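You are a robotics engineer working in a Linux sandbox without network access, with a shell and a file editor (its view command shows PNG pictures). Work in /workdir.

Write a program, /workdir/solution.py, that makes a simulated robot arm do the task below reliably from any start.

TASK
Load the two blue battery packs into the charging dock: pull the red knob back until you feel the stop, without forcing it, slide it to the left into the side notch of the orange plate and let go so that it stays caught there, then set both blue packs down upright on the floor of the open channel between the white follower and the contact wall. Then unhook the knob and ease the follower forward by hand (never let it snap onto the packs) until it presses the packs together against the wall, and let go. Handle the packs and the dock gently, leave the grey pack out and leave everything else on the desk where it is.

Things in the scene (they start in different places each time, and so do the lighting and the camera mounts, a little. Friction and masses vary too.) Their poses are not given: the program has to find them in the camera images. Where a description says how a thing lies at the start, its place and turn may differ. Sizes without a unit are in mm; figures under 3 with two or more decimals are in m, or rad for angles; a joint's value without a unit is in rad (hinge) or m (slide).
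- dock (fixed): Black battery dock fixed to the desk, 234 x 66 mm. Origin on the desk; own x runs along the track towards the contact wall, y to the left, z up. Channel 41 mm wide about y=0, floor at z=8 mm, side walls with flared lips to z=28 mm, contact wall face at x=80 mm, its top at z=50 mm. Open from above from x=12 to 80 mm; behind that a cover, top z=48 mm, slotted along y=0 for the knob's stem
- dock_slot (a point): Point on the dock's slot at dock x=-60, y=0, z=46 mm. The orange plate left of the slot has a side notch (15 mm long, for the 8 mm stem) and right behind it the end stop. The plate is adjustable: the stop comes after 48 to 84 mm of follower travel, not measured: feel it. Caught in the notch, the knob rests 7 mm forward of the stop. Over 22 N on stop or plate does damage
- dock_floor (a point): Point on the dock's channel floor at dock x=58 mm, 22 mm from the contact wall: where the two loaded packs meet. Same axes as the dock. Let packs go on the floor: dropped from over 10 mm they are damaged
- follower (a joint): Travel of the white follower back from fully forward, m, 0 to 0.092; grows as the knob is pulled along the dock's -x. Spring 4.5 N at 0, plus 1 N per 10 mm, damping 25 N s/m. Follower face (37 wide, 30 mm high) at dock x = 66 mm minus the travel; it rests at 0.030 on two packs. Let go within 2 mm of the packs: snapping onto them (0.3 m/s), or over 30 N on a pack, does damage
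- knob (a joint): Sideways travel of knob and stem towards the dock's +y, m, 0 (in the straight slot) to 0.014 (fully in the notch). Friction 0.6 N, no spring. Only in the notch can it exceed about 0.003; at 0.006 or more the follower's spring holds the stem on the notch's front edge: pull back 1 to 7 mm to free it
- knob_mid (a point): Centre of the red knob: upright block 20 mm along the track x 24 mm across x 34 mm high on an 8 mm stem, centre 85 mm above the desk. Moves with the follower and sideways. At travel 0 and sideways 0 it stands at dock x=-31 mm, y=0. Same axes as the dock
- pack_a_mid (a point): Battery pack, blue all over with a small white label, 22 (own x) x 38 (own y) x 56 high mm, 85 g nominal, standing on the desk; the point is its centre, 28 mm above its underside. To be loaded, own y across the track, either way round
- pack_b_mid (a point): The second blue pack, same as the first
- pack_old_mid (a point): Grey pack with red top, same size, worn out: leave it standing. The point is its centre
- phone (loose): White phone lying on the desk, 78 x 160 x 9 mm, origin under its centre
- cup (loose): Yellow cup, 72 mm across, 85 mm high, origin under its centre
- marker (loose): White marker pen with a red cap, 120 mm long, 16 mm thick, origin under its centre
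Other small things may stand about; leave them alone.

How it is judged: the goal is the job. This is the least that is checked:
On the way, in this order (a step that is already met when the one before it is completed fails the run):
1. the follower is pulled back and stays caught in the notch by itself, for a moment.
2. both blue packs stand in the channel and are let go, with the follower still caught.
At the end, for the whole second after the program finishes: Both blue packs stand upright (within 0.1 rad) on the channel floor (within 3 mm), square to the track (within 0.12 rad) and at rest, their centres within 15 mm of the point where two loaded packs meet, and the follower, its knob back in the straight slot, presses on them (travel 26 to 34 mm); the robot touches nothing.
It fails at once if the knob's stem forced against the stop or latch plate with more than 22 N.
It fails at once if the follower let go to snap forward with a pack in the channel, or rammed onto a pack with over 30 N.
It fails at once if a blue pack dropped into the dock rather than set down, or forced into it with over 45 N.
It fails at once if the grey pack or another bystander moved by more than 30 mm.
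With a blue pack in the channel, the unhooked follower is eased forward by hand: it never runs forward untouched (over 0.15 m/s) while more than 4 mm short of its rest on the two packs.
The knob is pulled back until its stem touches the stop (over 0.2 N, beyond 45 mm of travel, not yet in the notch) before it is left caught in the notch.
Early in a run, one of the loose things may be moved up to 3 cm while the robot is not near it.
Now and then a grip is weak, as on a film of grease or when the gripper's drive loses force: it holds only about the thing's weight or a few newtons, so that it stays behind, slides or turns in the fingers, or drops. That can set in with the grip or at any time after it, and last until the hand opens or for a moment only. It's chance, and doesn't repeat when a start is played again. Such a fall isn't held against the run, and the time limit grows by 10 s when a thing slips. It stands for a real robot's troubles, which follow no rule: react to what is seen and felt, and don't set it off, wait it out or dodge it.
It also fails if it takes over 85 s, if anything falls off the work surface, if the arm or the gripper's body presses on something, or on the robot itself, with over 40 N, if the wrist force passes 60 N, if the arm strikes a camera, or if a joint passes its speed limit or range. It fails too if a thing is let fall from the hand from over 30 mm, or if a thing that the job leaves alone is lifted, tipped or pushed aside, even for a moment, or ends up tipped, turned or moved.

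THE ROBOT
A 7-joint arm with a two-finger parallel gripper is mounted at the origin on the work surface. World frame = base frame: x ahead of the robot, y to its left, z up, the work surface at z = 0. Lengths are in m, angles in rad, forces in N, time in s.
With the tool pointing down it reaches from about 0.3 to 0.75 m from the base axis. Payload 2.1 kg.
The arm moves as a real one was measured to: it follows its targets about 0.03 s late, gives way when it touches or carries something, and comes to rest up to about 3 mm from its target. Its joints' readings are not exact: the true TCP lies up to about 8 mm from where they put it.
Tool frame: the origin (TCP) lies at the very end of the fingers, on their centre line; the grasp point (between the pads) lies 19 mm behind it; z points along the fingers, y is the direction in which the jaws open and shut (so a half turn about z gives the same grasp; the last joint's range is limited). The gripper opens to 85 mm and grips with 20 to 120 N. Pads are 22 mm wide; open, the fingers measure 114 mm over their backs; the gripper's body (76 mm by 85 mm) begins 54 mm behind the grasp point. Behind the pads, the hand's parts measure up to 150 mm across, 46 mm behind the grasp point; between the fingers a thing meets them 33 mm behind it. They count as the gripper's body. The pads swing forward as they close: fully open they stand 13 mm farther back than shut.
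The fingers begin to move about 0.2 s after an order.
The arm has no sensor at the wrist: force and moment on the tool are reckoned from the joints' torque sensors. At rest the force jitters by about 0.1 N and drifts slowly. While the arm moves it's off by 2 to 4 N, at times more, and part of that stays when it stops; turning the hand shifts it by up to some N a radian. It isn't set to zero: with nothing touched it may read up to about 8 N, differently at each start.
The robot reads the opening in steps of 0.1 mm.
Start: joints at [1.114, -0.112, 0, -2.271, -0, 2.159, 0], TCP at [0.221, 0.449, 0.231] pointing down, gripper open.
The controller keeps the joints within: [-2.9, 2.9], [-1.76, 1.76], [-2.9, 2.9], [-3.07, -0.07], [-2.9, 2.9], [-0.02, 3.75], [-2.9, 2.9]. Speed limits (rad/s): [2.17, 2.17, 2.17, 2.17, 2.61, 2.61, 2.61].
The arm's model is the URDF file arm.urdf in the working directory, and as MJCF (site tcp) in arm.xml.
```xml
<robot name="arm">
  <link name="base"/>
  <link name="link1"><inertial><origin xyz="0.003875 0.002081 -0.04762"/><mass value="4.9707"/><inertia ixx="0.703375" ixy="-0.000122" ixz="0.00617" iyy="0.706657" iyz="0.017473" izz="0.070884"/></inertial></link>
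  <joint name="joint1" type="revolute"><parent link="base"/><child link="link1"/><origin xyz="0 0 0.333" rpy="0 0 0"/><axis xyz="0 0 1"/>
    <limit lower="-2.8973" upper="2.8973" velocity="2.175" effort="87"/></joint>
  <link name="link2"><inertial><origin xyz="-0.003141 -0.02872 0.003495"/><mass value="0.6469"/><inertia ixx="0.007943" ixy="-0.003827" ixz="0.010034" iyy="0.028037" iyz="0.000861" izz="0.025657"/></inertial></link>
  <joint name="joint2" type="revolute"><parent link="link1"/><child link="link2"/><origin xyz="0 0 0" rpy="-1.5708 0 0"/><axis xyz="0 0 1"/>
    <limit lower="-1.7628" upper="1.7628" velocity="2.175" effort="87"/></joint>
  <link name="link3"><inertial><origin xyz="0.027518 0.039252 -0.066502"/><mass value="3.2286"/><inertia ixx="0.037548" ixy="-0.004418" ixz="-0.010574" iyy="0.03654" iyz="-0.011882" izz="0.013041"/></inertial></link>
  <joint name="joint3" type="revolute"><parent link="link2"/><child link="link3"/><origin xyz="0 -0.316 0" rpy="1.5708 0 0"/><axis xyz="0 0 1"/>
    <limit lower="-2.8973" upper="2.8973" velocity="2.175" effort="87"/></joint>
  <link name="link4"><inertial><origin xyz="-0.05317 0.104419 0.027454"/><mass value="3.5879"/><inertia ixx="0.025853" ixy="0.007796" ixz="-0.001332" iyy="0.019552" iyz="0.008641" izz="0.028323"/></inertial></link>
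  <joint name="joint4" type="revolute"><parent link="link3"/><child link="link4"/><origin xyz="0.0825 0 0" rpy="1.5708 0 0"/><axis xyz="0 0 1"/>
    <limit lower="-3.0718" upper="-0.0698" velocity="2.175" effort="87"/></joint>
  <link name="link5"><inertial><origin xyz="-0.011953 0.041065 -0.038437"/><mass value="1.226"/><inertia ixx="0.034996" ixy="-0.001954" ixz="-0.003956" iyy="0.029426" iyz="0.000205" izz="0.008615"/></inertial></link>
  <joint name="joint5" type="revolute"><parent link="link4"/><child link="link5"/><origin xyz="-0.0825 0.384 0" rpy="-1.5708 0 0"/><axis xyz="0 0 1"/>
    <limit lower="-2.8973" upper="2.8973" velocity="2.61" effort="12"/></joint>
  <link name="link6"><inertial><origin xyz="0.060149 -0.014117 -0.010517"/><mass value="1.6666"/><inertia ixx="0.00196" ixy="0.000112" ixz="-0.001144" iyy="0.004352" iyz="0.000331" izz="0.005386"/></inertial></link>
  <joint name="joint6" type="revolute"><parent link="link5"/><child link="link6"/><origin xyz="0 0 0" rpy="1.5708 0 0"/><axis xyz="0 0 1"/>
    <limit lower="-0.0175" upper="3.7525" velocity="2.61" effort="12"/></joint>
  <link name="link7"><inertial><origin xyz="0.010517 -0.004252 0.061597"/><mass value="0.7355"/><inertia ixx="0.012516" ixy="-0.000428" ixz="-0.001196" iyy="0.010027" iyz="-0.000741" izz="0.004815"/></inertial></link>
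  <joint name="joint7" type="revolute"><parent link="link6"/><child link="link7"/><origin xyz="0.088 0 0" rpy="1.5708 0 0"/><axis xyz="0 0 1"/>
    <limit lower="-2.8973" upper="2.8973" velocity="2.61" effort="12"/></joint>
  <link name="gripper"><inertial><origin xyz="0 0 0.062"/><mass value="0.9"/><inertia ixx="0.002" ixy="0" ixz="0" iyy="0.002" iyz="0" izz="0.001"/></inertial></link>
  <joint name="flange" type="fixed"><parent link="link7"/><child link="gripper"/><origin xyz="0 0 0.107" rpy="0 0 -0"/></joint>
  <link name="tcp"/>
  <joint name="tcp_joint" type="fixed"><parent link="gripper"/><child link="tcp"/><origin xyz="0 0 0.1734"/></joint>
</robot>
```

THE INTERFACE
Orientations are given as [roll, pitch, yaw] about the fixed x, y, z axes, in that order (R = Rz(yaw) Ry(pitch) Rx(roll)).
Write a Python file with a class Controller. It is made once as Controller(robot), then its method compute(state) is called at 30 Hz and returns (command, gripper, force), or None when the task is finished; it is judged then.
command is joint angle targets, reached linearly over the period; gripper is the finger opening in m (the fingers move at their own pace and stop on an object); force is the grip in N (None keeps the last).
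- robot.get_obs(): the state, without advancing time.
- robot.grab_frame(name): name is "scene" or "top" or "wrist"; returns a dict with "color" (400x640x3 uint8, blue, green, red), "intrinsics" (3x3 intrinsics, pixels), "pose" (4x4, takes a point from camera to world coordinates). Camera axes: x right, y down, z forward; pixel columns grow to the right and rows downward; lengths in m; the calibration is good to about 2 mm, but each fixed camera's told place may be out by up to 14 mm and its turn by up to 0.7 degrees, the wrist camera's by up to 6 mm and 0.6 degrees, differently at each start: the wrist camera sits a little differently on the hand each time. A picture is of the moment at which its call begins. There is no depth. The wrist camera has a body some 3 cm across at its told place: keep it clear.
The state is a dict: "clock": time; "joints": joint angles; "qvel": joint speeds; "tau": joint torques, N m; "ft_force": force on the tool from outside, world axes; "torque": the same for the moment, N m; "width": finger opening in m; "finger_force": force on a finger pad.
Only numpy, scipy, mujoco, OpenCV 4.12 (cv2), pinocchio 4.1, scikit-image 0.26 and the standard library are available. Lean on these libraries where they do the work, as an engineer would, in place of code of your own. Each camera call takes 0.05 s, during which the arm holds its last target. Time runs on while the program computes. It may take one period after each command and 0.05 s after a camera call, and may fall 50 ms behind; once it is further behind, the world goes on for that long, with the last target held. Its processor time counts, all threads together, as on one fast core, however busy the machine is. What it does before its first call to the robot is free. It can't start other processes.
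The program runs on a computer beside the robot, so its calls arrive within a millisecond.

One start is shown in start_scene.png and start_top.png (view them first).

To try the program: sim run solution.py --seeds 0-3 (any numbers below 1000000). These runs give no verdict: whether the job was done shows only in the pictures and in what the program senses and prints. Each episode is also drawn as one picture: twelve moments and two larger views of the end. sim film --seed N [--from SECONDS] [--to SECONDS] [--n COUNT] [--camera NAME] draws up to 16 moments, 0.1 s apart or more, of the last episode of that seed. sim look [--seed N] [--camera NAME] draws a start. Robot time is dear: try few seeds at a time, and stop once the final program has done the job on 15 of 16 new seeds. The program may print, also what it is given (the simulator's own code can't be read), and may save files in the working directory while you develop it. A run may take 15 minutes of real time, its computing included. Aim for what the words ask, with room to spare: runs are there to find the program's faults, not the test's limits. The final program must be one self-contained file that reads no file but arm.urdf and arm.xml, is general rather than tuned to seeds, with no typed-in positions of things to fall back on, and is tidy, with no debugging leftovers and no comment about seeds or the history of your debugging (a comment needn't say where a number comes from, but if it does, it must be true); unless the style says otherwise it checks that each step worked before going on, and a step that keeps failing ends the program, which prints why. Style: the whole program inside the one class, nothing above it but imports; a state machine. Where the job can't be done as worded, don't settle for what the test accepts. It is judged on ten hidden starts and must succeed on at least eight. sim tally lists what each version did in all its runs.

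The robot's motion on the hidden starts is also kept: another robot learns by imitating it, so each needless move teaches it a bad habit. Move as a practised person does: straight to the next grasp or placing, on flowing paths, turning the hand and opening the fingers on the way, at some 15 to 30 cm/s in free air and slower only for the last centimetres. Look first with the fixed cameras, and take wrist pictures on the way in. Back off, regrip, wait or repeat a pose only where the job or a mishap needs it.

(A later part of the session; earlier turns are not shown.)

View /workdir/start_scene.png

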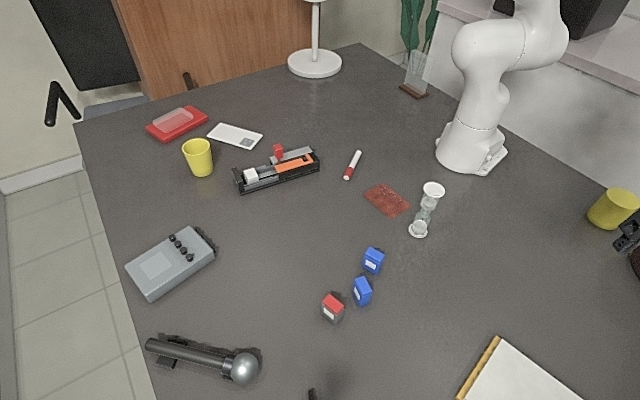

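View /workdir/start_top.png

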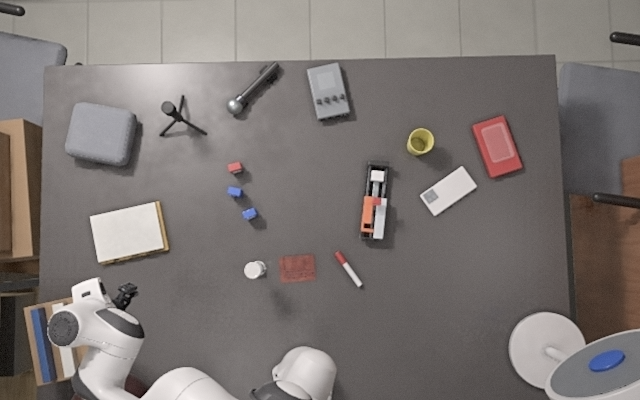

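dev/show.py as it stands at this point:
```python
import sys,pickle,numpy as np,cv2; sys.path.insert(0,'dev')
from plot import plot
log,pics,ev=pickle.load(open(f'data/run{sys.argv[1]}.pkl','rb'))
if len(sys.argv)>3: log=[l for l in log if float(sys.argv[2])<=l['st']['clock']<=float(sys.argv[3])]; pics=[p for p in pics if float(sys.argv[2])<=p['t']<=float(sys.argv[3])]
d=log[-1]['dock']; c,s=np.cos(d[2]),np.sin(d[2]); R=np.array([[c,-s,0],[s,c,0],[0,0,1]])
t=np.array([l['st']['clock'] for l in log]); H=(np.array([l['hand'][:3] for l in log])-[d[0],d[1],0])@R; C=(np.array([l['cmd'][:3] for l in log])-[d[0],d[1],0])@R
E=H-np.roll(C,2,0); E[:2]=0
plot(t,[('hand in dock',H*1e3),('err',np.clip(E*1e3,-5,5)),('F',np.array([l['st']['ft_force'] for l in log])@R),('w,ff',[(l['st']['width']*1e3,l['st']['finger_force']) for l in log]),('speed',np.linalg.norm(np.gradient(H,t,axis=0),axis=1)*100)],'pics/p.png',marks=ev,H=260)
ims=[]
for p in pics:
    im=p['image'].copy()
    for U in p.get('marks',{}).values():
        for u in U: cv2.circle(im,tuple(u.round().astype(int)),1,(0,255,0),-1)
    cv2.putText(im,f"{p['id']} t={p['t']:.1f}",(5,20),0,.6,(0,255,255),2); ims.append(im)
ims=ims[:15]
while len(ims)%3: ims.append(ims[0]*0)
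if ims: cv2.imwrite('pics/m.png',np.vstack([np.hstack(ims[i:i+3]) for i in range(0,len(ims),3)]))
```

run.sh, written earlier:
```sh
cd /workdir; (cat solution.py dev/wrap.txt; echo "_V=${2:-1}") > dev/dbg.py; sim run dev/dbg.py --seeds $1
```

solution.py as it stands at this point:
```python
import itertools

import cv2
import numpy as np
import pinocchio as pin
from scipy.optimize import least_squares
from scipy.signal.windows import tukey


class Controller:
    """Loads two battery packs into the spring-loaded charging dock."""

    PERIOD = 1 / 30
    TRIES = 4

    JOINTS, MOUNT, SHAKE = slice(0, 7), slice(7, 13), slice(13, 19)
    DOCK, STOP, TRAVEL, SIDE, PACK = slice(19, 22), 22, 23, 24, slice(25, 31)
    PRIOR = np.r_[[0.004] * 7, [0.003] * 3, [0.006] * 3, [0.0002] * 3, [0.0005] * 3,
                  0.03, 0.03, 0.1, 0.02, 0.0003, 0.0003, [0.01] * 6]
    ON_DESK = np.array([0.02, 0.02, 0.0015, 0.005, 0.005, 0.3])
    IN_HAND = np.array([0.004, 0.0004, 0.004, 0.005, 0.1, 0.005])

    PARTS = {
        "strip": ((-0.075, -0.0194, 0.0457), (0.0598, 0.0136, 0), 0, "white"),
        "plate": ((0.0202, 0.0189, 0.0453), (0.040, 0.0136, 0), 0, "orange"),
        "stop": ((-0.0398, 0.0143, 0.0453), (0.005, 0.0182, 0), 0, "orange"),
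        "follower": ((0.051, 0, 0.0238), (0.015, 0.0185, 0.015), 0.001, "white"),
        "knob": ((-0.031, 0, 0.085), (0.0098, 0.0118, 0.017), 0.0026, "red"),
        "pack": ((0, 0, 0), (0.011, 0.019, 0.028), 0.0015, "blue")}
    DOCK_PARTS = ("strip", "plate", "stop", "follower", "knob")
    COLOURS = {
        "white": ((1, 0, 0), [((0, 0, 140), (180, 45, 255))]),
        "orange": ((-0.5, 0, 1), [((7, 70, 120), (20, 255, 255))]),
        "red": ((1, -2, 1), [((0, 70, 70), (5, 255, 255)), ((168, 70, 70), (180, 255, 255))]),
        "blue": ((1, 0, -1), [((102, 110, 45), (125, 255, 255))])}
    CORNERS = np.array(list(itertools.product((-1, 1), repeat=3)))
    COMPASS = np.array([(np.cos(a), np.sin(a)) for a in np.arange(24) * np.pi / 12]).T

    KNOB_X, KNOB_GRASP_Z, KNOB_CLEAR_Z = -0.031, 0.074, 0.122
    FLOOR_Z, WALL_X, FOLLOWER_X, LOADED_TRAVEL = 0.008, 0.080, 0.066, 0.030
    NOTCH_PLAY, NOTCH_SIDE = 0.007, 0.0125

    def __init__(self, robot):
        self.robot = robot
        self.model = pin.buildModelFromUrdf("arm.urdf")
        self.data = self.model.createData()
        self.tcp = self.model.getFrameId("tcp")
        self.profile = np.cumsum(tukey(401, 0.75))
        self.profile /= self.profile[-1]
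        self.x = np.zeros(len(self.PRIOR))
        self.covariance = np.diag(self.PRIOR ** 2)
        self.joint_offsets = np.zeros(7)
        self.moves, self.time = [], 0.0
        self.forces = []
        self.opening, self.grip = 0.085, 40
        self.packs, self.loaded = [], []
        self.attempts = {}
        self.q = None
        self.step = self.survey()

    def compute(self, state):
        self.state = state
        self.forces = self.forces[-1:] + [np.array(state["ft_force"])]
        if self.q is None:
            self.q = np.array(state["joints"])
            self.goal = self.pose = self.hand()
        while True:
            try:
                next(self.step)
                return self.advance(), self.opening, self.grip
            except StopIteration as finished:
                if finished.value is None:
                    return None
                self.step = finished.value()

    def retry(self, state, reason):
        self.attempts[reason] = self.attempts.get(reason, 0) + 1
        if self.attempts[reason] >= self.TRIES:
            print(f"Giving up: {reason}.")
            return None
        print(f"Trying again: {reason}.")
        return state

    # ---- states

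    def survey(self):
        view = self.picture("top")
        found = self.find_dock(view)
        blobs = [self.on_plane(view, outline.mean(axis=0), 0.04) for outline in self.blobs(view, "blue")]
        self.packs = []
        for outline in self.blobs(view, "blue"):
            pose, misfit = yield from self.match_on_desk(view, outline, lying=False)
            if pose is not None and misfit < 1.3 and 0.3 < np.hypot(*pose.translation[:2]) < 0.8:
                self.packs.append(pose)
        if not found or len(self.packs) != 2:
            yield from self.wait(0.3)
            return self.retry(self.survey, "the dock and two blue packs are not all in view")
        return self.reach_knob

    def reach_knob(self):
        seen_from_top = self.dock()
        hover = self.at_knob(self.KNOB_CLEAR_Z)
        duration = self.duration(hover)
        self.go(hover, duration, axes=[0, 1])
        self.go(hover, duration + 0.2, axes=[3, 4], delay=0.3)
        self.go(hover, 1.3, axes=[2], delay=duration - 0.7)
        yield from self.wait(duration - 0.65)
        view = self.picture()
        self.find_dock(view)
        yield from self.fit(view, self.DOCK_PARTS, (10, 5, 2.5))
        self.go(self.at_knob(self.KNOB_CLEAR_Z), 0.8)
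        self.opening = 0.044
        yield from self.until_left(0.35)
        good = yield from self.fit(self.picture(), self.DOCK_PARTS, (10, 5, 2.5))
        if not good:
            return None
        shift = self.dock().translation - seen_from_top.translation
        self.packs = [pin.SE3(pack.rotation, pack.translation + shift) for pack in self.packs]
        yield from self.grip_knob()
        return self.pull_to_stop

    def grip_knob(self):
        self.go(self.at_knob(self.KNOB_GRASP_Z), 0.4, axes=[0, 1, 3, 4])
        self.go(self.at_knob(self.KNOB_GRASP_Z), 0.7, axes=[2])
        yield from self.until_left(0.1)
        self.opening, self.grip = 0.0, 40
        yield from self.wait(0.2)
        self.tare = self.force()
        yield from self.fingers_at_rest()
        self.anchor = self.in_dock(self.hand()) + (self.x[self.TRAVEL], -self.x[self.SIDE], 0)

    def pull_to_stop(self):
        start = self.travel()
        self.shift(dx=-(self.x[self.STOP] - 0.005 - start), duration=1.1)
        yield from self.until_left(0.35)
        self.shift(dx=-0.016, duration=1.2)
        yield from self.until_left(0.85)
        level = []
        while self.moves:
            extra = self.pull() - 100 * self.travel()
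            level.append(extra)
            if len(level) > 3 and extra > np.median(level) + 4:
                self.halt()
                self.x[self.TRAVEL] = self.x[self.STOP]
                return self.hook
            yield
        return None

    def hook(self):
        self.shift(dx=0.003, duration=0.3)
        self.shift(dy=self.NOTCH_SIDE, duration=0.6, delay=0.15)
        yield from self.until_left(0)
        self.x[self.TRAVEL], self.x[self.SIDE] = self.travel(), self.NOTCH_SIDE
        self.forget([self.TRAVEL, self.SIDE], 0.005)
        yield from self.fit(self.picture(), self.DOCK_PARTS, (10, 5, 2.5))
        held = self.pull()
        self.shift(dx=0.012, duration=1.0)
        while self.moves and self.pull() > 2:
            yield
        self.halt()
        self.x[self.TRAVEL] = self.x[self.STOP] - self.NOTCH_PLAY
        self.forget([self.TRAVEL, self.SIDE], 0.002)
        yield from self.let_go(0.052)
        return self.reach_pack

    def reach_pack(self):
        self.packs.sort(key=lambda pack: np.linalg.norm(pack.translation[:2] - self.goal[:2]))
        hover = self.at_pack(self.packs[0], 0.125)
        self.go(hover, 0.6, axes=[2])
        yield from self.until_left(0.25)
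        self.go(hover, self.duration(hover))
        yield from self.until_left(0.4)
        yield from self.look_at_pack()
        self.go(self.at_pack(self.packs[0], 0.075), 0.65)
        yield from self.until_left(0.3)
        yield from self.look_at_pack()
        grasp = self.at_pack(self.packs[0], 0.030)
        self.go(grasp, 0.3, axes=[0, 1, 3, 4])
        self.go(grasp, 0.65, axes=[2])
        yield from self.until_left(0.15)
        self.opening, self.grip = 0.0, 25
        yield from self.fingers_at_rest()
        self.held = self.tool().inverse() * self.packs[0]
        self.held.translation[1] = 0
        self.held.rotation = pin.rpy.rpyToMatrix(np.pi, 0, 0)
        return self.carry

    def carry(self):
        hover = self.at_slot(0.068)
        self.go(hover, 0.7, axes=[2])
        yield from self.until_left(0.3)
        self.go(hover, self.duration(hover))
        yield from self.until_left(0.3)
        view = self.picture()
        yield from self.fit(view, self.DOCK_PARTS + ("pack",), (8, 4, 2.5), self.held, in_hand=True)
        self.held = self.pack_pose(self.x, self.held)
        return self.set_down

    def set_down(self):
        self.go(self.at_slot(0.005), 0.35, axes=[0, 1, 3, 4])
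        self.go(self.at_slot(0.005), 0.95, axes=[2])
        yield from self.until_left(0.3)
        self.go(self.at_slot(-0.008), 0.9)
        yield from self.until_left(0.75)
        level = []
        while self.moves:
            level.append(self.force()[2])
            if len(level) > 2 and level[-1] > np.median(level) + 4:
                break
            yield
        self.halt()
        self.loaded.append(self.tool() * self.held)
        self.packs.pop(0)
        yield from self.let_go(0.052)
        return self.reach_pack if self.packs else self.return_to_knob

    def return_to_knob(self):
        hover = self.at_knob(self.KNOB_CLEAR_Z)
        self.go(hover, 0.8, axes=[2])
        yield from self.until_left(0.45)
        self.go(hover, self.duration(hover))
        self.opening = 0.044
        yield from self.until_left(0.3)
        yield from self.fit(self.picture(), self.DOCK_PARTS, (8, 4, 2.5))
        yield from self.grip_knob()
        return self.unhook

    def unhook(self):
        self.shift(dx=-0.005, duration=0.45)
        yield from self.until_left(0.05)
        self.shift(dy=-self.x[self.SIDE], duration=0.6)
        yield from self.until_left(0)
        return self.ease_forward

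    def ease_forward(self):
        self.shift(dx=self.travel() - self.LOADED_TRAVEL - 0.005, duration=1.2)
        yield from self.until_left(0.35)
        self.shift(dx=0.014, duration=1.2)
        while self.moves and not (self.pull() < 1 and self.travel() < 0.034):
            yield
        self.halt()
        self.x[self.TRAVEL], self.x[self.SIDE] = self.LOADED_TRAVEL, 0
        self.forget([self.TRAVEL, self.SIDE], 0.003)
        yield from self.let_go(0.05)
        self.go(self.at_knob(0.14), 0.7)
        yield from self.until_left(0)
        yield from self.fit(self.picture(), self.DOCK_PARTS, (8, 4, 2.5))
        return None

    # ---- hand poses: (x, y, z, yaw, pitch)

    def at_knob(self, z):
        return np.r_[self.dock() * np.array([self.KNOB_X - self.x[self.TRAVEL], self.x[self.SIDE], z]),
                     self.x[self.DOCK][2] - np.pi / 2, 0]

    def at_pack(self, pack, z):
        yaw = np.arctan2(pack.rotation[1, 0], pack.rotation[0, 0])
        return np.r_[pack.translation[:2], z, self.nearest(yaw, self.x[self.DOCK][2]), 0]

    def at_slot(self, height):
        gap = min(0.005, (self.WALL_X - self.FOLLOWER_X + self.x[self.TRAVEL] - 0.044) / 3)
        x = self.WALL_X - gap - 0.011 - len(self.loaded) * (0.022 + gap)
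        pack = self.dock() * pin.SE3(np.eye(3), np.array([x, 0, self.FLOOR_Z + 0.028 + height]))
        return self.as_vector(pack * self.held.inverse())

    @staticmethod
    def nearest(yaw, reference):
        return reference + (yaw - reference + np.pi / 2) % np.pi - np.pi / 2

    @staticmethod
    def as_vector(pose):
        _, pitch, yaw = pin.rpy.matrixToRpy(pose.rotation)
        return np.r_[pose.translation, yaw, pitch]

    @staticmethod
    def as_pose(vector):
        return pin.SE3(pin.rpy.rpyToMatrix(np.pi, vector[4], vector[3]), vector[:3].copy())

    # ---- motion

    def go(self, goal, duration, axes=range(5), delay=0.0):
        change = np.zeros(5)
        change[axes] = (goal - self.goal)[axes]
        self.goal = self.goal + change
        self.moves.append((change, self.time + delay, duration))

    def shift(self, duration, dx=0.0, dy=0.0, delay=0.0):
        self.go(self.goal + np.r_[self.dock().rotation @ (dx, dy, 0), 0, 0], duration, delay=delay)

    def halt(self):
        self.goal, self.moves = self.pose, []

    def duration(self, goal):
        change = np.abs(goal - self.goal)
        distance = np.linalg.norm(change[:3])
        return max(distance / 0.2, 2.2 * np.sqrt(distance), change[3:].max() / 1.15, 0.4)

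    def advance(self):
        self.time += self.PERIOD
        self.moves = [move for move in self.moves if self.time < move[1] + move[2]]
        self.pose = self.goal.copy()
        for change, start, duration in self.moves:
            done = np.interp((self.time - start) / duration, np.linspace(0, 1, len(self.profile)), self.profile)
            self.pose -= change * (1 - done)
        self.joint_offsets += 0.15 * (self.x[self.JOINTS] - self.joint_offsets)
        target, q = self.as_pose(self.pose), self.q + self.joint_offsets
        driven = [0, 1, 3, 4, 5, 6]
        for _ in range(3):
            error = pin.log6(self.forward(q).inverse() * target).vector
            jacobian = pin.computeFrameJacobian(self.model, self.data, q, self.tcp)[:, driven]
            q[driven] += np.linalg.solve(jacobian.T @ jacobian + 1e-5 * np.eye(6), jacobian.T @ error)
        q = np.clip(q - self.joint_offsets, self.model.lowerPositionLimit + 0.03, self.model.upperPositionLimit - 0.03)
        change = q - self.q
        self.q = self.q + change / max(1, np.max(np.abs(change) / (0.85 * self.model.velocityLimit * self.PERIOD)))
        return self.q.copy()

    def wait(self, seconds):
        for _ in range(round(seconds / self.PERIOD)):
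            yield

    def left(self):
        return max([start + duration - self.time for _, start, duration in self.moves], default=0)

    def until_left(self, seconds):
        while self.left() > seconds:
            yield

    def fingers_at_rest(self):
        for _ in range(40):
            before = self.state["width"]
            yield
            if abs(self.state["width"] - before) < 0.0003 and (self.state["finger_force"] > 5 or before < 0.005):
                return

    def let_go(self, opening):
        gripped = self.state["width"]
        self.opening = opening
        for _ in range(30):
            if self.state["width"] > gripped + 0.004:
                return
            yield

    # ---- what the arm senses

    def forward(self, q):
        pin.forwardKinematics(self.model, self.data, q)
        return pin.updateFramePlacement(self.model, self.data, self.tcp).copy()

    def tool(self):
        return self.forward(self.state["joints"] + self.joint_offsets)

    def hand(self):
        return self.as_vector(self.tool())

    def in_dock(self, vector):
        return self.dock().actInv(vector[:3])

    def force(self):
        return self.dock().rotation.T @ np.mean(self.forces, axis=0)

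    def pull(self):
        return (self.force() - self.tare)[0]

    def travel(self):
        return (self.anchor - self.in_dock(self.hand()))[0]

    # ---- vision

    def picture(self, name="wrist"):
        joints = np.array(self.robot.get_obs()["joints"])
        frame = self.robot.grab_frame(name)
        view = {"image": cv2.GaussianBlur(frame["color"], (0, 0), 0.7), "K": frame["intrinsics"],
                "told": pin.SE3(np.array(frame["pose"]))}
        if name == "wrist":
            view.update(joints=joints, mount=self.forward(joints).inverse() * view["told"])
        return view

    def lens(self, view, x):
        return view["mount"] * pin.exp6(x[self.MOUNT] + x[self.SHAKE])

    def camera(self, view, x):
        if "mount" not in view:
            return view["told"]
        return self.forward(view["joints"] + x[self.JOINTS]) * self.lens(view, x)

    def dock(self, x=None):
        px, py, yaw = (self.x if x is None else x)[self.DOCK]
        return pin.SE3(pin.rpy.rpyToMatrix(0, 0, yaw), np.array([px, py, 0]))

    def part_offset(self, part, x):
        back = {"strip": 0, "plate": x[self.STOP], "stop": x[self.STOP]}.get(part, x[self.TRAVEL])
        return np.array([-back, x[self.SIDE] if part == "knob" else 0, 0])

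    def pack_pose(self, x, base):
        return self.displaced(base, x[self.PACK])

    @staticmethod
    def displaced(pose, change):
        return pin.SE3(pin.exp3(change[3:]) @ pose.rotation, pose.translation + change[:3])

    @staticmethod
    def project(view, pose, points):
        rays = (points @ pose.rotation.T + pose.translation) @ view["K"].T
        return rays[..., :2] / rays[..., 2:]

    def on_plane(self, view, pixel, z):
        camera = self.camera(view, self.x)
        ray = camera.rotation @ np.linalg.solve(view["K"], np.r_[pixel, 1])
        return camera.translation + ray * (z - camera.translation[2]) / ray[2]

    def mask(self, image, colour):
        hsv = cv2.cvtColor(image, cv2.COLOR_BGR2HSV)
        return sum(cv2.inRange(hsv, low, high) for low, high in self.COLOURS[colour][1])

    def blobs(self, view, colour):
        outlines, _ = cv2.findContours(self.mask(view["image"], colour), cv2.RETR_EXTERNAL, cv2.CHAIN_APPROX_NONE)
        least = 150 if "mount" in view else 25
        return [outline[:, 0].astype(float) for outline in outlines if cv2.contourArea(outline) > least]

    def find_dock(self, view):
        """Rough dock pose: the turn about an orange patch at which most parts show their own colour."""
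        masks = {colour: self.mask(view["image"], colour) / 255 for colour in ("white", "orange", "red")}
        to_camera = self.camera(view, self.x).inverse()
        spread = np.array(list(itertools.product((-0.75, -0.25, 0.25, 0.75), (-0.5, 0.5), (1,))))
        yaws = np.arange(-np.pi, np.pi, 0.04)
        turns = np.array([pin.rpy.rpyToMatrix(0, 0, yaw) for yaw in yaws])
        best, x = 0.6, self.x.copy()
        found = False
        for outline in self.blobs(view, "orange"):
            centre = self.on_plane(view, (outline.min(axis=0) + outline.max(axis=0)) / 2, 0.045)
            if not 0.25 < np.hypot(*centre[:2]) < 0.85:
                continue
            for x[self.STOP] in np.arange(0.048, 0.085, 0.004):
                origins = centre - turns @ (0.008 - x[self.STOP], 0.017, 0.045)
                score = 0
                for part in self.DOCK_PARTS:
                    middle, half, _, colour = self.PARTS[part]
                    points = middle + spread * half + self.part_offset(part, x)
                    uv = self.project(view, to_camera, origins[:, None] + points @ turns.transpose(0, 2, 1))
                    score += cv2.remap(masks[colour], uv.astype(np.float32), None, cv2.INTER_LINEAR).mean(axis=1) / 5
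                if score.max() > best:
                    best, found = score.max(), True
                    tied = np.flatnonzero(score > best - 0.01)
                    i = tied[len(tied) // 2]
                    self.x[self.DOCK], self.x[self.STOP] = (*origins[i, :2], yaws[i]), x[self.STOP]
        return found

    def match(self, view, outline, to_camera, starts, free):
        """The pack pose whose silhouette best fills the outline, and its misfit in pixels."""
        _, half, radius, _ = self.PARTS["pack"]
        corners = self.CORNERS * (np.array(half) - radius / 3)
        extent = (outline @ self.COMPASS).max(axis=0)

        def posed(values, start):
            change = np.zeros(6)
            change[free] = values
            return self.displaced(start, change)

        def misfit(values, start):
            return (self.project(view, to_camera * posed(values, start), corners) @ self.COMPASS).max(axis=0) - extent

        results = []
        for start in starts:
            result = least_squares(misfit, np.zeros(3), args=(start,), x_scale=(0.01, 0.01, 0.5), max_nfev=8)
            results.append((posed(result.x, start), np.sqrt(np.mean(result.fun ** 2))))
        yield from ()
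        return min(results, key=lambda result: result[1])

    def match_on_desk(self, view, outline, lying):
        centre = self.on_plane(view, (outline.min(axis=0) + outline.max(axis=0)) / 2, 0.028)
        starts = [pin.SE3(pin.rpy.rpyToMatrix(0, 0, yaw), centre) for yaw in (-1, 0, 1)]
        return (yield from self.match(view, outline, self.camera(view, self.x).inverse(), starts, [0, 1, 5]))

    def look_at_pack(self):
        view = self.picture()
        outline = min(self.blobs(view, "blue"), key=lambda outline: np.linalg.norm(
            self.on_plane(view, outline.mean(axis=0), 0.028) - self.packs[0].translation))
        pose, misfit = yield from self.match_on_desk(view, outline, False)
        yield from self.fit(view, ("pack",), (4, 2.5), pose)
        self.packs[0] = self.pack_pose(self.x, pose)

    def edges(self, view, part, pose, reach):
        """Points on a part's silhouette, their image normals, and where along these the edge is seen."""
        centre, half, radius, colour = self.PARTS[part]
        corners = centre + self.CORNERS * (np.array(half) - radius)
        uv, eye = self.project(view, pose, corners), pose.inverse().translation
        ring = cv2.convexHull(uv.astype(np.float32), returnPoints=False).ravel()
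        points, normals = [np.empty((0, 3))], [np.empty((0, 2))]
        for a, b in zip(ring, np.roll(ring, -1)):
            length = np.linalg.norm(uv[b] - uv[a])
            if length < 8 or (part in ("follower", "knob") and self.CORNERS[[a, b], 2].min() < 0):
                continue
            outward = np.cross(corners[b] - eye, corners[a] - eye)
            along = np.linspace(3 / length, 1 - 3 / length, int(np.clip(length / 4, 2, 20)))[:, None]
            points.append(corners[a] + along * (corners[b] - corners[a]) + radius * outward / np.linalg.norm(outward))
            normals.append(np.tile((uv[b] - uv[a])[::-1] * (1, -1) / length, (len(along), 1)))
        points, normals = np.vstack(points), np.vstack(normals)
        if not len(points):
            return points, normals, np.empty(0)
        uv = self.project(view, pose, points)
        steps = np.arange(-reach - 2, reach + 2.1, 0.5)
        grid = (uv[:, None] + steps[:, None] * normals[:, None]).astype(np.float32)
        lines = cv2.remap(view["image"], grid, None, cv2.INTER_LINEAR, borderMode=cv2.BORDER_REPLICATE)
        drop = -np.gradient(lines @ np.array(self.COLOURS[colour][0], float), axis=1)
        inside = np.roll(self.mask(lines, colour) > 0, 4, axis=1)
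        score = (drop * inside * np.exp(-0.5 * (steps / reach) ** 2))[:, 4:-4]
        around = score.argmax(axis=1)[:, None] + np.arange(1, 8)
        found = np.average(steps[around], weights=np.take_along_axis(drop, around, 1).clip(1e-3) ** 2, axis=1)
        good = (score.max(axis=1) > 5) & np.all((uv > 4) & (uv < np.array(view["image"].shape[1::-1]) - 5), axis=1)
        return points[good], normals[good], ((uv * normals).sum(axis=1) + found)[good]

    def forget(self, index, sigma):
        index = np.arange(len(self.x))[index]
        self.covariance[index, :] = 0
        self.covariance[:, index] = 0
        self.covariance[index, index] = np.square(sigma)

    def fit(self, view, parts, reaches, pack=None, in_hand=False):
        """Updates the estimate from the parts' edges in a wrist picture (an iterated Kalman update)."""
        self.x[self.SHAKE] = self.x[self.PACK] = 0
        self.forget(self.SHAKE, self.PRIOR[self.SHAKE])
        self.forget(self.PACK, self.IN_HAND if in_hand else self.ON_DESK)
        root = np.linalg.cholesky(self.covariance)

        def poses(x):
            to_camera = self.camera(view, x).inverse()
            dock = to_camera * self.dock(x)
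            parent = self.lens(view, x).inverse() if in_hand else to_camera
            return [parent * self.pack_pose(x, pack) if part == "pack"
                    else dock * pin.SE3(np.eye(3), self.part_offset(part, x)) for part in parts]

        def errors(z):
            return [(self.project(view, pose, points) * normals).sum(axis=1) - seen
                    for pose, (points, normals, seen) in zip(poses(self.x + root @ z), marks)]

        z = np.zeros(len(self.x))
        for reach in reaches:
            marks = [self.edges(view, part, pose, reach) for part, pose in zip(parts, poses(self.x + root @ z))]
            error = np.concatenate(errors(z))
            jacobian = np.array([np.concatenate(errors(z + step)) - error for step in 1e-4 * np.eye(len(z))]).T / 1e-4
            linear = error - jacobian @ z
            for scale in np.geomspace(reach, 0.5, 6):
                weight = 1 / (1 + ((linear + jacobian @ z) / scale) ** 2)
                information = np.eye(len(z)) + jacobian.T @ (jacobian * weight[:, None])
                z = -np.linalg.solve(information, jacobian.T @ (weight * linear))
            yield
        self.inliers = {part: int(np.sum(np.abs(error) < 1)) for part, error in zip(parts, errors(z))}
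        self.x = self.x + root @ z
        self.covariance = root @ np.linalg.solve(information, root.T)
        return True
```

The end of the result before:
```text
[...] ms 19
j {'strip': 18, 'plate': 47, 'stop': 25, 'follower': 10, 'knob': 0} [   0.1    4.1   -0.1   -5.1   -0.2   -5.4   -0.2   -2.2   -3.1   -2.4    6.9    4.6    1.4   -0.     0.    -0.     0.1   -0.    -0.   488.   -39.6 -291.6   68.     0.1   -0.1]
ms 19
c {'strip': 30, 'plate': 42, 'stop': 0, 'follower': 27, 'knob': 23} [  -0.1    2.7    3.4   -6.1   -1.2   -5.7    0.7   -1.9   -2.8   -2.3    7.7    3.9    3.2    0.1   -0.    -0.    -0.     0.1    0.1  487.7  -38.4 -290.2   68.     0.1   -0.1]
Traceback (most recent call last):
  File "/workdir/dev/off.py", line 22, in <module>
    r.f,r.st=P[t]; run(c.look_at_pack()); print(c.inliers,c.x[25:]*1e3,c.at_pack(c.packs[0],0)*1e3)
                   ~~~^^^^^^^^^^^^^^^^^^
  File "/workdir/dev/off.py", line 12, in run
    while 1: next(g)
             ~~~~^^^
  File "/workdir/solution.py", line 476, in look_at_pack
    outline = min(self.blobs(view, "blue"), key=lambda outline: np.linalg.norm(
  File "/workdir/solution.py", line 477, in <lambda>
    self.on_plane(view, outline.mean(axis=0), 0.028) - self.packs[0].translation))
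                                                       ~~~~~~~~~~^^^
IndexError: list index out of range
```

```bash
cd /workdir; cat > dev/off2.py <<'E'
import sys,pickle,time; sys.path.insert(0,'.')
from solution import *
np.set_printoptions(precision=1,suppress=True,linewidth=200)
d=pickle.load(open('data/start0.pkl','rb'))
class R:
    def get_obs(s): return s.st
    def grab_frame(s,n): return s.f
r=R(); c=Controller(r); r.st=d['st']; r.f=d['top']
def run(g):
    try:
        while 1: next(g)
    except StopIteration as e: return e.value
for i in range(6,18):
    r.f=dict(d['top'],color=cv2.imread(f'pics/look_{i}.png')); v=c.picture('top'); print(c.find_dock(v),c.x[19:23]*1e3)
    for o in c.blobs(v,'blue'):
        p,m=run(c.match_on_desk(v,o,False)); print('   ',cv2.contourArea(o.astype(np.float32)),c.at_pack(p,0)*1e3,round(m,2))
print(cv2.cvtColor(d['top']['color'],cv2.COLOR_BGR2HSV)[224:237,233].T)
E
python dev/off2.py
```

```text
True [ 493.8  -33.  -301.6   68. ]
    415.0 [  22.8 -880.2    0.   404.7    0. ] 4.39
True [ 628.3 -117.2  218.4   76. ]
    346.5 [  40.9 -883.9    0.   416.8    0. ] 3.8
    30.5 [568.  297.3   0.  526.6   0. ] 3.93
True [ 475.2 -168.2 -261.6   60. ]
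    373.5 [  20.2 -857.6    0.   537.7    0. ] 4.09
True [ 541.2 -161.1   58.4   76. ]
    396.5 [  22.7 -885.5    0.   404.8    0. ] 4.08
    150.5 [  152.8   741.9     0.  -1450.1     0. ] 15.46
True [ 610.8  -29.8 -301.6   84. ]
    341.0 [   5.5 -879.1    0.   416.5    0. ] 3.86
    196.5 [  123.7   750.      0.  -1456.      0. ] 15.96
True [ 606.6  -39.2 -101.6   48. ]
    401.0 [  43.3 -879.5    0.   417.     0. ] 4.3
True [ 566.3 -124.4 -101.6   72. ]
    71.5 [   1.3 -885.6    0.   730.1    0. ] 3.8
True [ 569.4 -128.9 -221.6   80. ]
    436.5 [   0.8 -893.9    0.   397.2    0. ] 4.62
    121.5 [  133.4   759.      0.  -1434.6     0. ] 15.69
True [584.  -16.1 138.4  56. ]
    333.5 [   2.1 -849.2    0.   371.7    0. ] 3.54
    32.0 [   77.    781.6     0.  -1272.8     0. ] 4.54
True [536.3 -66.5 178.4  52. ]
    329.5 [  46.6 -883.     0.   544.1    0. ] 3.67
True [ 577.5  -31.7 -221.6   64. ]
    358.5 [  24.8 -836.9    0.   392.4    0. ] 3.75
True [ 611.9 -109.4 -301.6   80. ]
    362.5 [  28.8 -891.7    0.   407.3    0. ] 3.98
[[116 114 114 113 113 113 113 114 114 115 118 124 150]
 [ 63  81  95 107 114 113 108  98  86  62  42  23   6]
 [114 142 161 169 170 171 167 156 136 119  92  76  79]]
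```

```bash
cd /workdir; sed -i 's/((102, 110, 45), (125, 255, 255))/((102, 65, 45), (125, 255, 255))/' solution.py; python dev/off2.py | awk '$1=="True" || $1<200'; python dev/off.py
```

```text
True [ 493.8  -33.  -301.6   68. ]
    130.0 [   67.8   757.      0.  -1271.8     0. ] 5.44
    93.0 [437.8 192.    0.  301.8   0. ] 1.2
    101.0 [646.6 116.    0.  252.3   0. ] 1.18
True [ 628.3 -117.2  218.4   76. ]
    102.0 [479.6 242.9   0.  362.7   0. ] 0.92
    112.0 [567.6 296.2   0.  499.    0. ] 0.92
True [ 475.2 -168.2 -261.6   60. ]
    92.0 [505.  155.2   0.   25.5   0. ] 1.27
    92.0 [569.3 236.7   0.  774.    0. ] 1.61
True [ 541.2 -161.1   58.4   76. ]
    93.5 [ 485.9  162.3    0.  -144.     0. ] 1.04
    89.5 [546.  218.8   0.  -13.6   0. ] 1.32
True [ 610.8  -29.8 -301.6   84. ]
    88.5 [463.8 210.2   0.  785.    0. ] 1.42
    92.0 [630.2  56.    0.  -13.2   0. ] 1.26
True [ 606.6  -39.2 -101.6   48. ]
    161.5 [   79.    750.7     0.  -1454.2     0. ] 8.66
    92.0 [400.2 327.5   0.   11.9   0. ] 1.26
    108.0 [490.1 108.9   0.   50.6   0. ] 0.59
True [ 566.3 -124.4 -101.6   72. ]
    95.5 [ 520.   227.2    0.  -813.8    0. ] 1.39
    91.0 [ 695.8   95.     0.  -719.1    0. ] 1.28
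True [ 569.4 -128.9 -221.6   80. ]
    110.0 [ 471.3   41.9    0.  -158.5    0. ] 0.5
    108.5 [589.  249.1   0.  469.9   0. ] 1.04
True [584.  -16.1 138.4  56. ]
    96.0 [ 405.1  181.3    0.  -617.8    0. ] 1.17
    87.5 [ 552.1  134.1    0.  -229.3    0. ] 1.35
True [536.3 -66.5 178.4  52. ]
    49.0 [   50.5   729.      0.  -1280.5     0. ] 4.37
    81.0 [ 473.1   85.7    0.  -845.8    0. ] 1.37
    86.5 [638.6 224.8   0.    2.    0. ] 1.63
True [ 577.5  -31.7 -221.6   64. ]
    77.0 [505.  283.6   0.   50.5   0. ] 1.81
    94.0 [ 637.3   88.2    0.  -506.4    0. ] 1.37
True [ 611.9 -109.4 -301.6   80. ]
    119.5 [402.7 223.3   0.   61.5   0. ] 0.68
    96.0 [ 457.6   18.9    0.  -117.4    0. ] 0.77
ms 97
<bound method Controller.reach_knob of <solution.Controller object at 0x7f8944844590>> [ 493.8  -33.  -301.6   68. ] [array([437.8, 192. ,   0. , 298.8,   0. ]), array([646.5, 116. ,   0. , 251.7,   0. ])]
True [ 496.   -35.6 -261.6   68. ]
ms 23
moving {'strip': 52, 'plate': 45, 'stop': 21, 'follower': 14, 'knob': 6} [   0.     3.3   -0.    -3.3    0.4   -3.3   -0.    -0.     0.     0.     4.4    5.8    1.6   -0.     0.     0.     0.     0.     0.   491.9  -34.8 -290.6   67.9    0.1    0. ]
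ms 28
h {'strip': 41, 'plate': 54, 'stop': 26, 'follower': 18, 'knob': 13} [   0.1    4.     0.1   -4.1   -0.3   -4.4   -0.    -1.9   -4.    -1.8    4.     3.7    1.4   -0.    -0.    -0.    -0.    -0.    -0.   489.1  -39.5 -291.5   68.     0.1   -0.1]
ms 23
j {'strip': 18, 'plate': 47, 'stop': 25, 'follower': 10, 'knob': 0} [   0.1    4.1   -0.1   -5.1   -0.2   -5.4   -0.2   -2.2   -3.1   -2.4    6.9    4.6    1.4   -0.     0.    -0.     0.1   -0.    -0.   488.   -39.6 -291.6   68.     0.1   -0.1]
ms 21
c {'strip': 30, 'plate': 42, 'stop': 0, 'follower': 27, 'knob': 23} [  -0.1    2.7    3.4   -6.1   -1.2   -5.7    0.7   -1.9   -2.8   -2.3    7.7    3.9    3.2    0.1   -0.    -0.    -0.     0.1    0.1  487.7  -38.4 -290.2   68.     0.1   -0.1]
ms 66
{'pack': 23} [-0.7  0.1 -0.2 -0.  -0.   8.6] [428.2 188.2   0.  219.    0. ]
ms 20
{'pack': 43} [ 0.1  0.2 -1.2  0.1 -0.9  7.8] [428.7 187.8   0.  223.3   0. ]
```

```bash
cd /workdir; sed -i 's/misfit < 1.3/misfit < 2.6/' solution.py; sed -i '/blobs = \[self.on_plane/d' solution.py; bash dev/run.sh 0-0; python dev/show.py 0
```

View /workdir/pics/p.png

View /workdir/pics/m.png

```text
seed 0: ran (27.82 s, 0.12 s of it while the program computed)
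  peaks (forces smoothed over 0.04 s; joint_speed as a share of its limit): {'wrist_N': 19.88, 'joint_speed': 0.75}
  printed:
      2.2 pic1 ok=True [43, 39, 19, 12, 7] mount [ 0.  -0.4  1.4  3.5 -0.9 -0.6] dock [ 495.5  -40.4 -291.8] stop/trav/side [68.1  0.  -0. ] 
      3.1 pic2 ok=True [39, 54, 26, 18, 11] mount [-2.  -4.4 -0.2  4.7 -3.   0.7] dock [ 490.   -39.  -293.4] stop/trav/side [68.   0.1 -0.1] 
      6.8 pic3 ok=True [16, 47, 16, 16, 17] mount [-1.7 -4.4  0.5  5.4 -4.7 -0.6] dock [ 490.3  -38.9 -292.5] stop/trav/side [68.  68.1  9.7] 
      10.1 pic4 ok=True [40] mount [-1.8 -4.1  0.3  6.3 -4.3 -0.4] dock [ 490.   -38.9 -291.9] stop/trav/side [68.  61.   9.7] pack [-0.2 -0.3 -1.2  0.9 -1.9  9.5]
      10.6 pic5 ok=True [40] mount [-2.  -3.9 -0.   6.8 -3.4 -0.4] dock [ 489.5  -38.8 -291.3] stop/trav/side [68.  61.   9.7] pack [-0.1 -0.1 -1.6 -0.6 -2.1 -4.1]
      13.1 pic6 ok=True [33, 48, 0, 23, 0, 65] mount [-1.4 -3.9 -0.7  4.5 -0.7  5.6] dock [ 488.7  -37.7 -293.3] stop/trav/side [68.  60.   9.7] pack [ 0.9 -0.7  0.6 -2.4 -2.3  1.1]
      15.7 pic7 ok=True [18] mount [-1.5 -4.  -0.8  4.4 -0.5  5.6] dock [ 488.6  -37.6 -293. ] stop/trav/side [68.  60.   9.7] pack [  2.3  -2.4  -0.1  -0.5  -0.3 265.4]
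      16.2 pic8 ok=True [48] mount [-1.5 -3.9 -0.7  4.7 -0.4  5.5] dock [ 488.4  -37.6 -292.6] stop/trav/side [68.  60.   9.7] pack [ 0.2  0.3 -1.4  0.5 -1.8 19.2]
      18.4 pic9 ok=True [31, 48, 0, 24, 0, 55] mount [-1.9 -4.1 -1.2  3.9  1.5  6.6] dock [ 487.7  -37.2 -293.3] stop/trav/side [68.  60.   9.7] pack [ 0.  -0.4  3.5 -3.1 10.1 -0.2]
      21.5 pic10 ok=True [38, 47, 24, 15, 13] mount [-1.9 -3.9 -1.3  4.7  1.3  6.5] dock [ 487.9  -37.3 -292.9] stop/trav/side [68.  60.1 11.7] 
      26.3 pic11 ok=True [46, 51, 26, 11, 11] mount [-1.9 -3.9 -1.2  4.9  1.4  6.5] dock [ 488.   -37.1 -292.5] stop/trav/side [68.  30.2  0.4] 
    reach_knob@0.0 pull_to_stop@4.3 hook@6.0 reach_pack@8.3 carry@11.6 set_down@13.3 reach_pack@14.8 carry@17.2 set_down@18.6 return_to_knob@20.0 unhook@22.6 ease_forward@23.6
    log 0 max cpu ms 88
seed 0 drawn, picture: /workdir/pics/film_3_0.png
1 run
```

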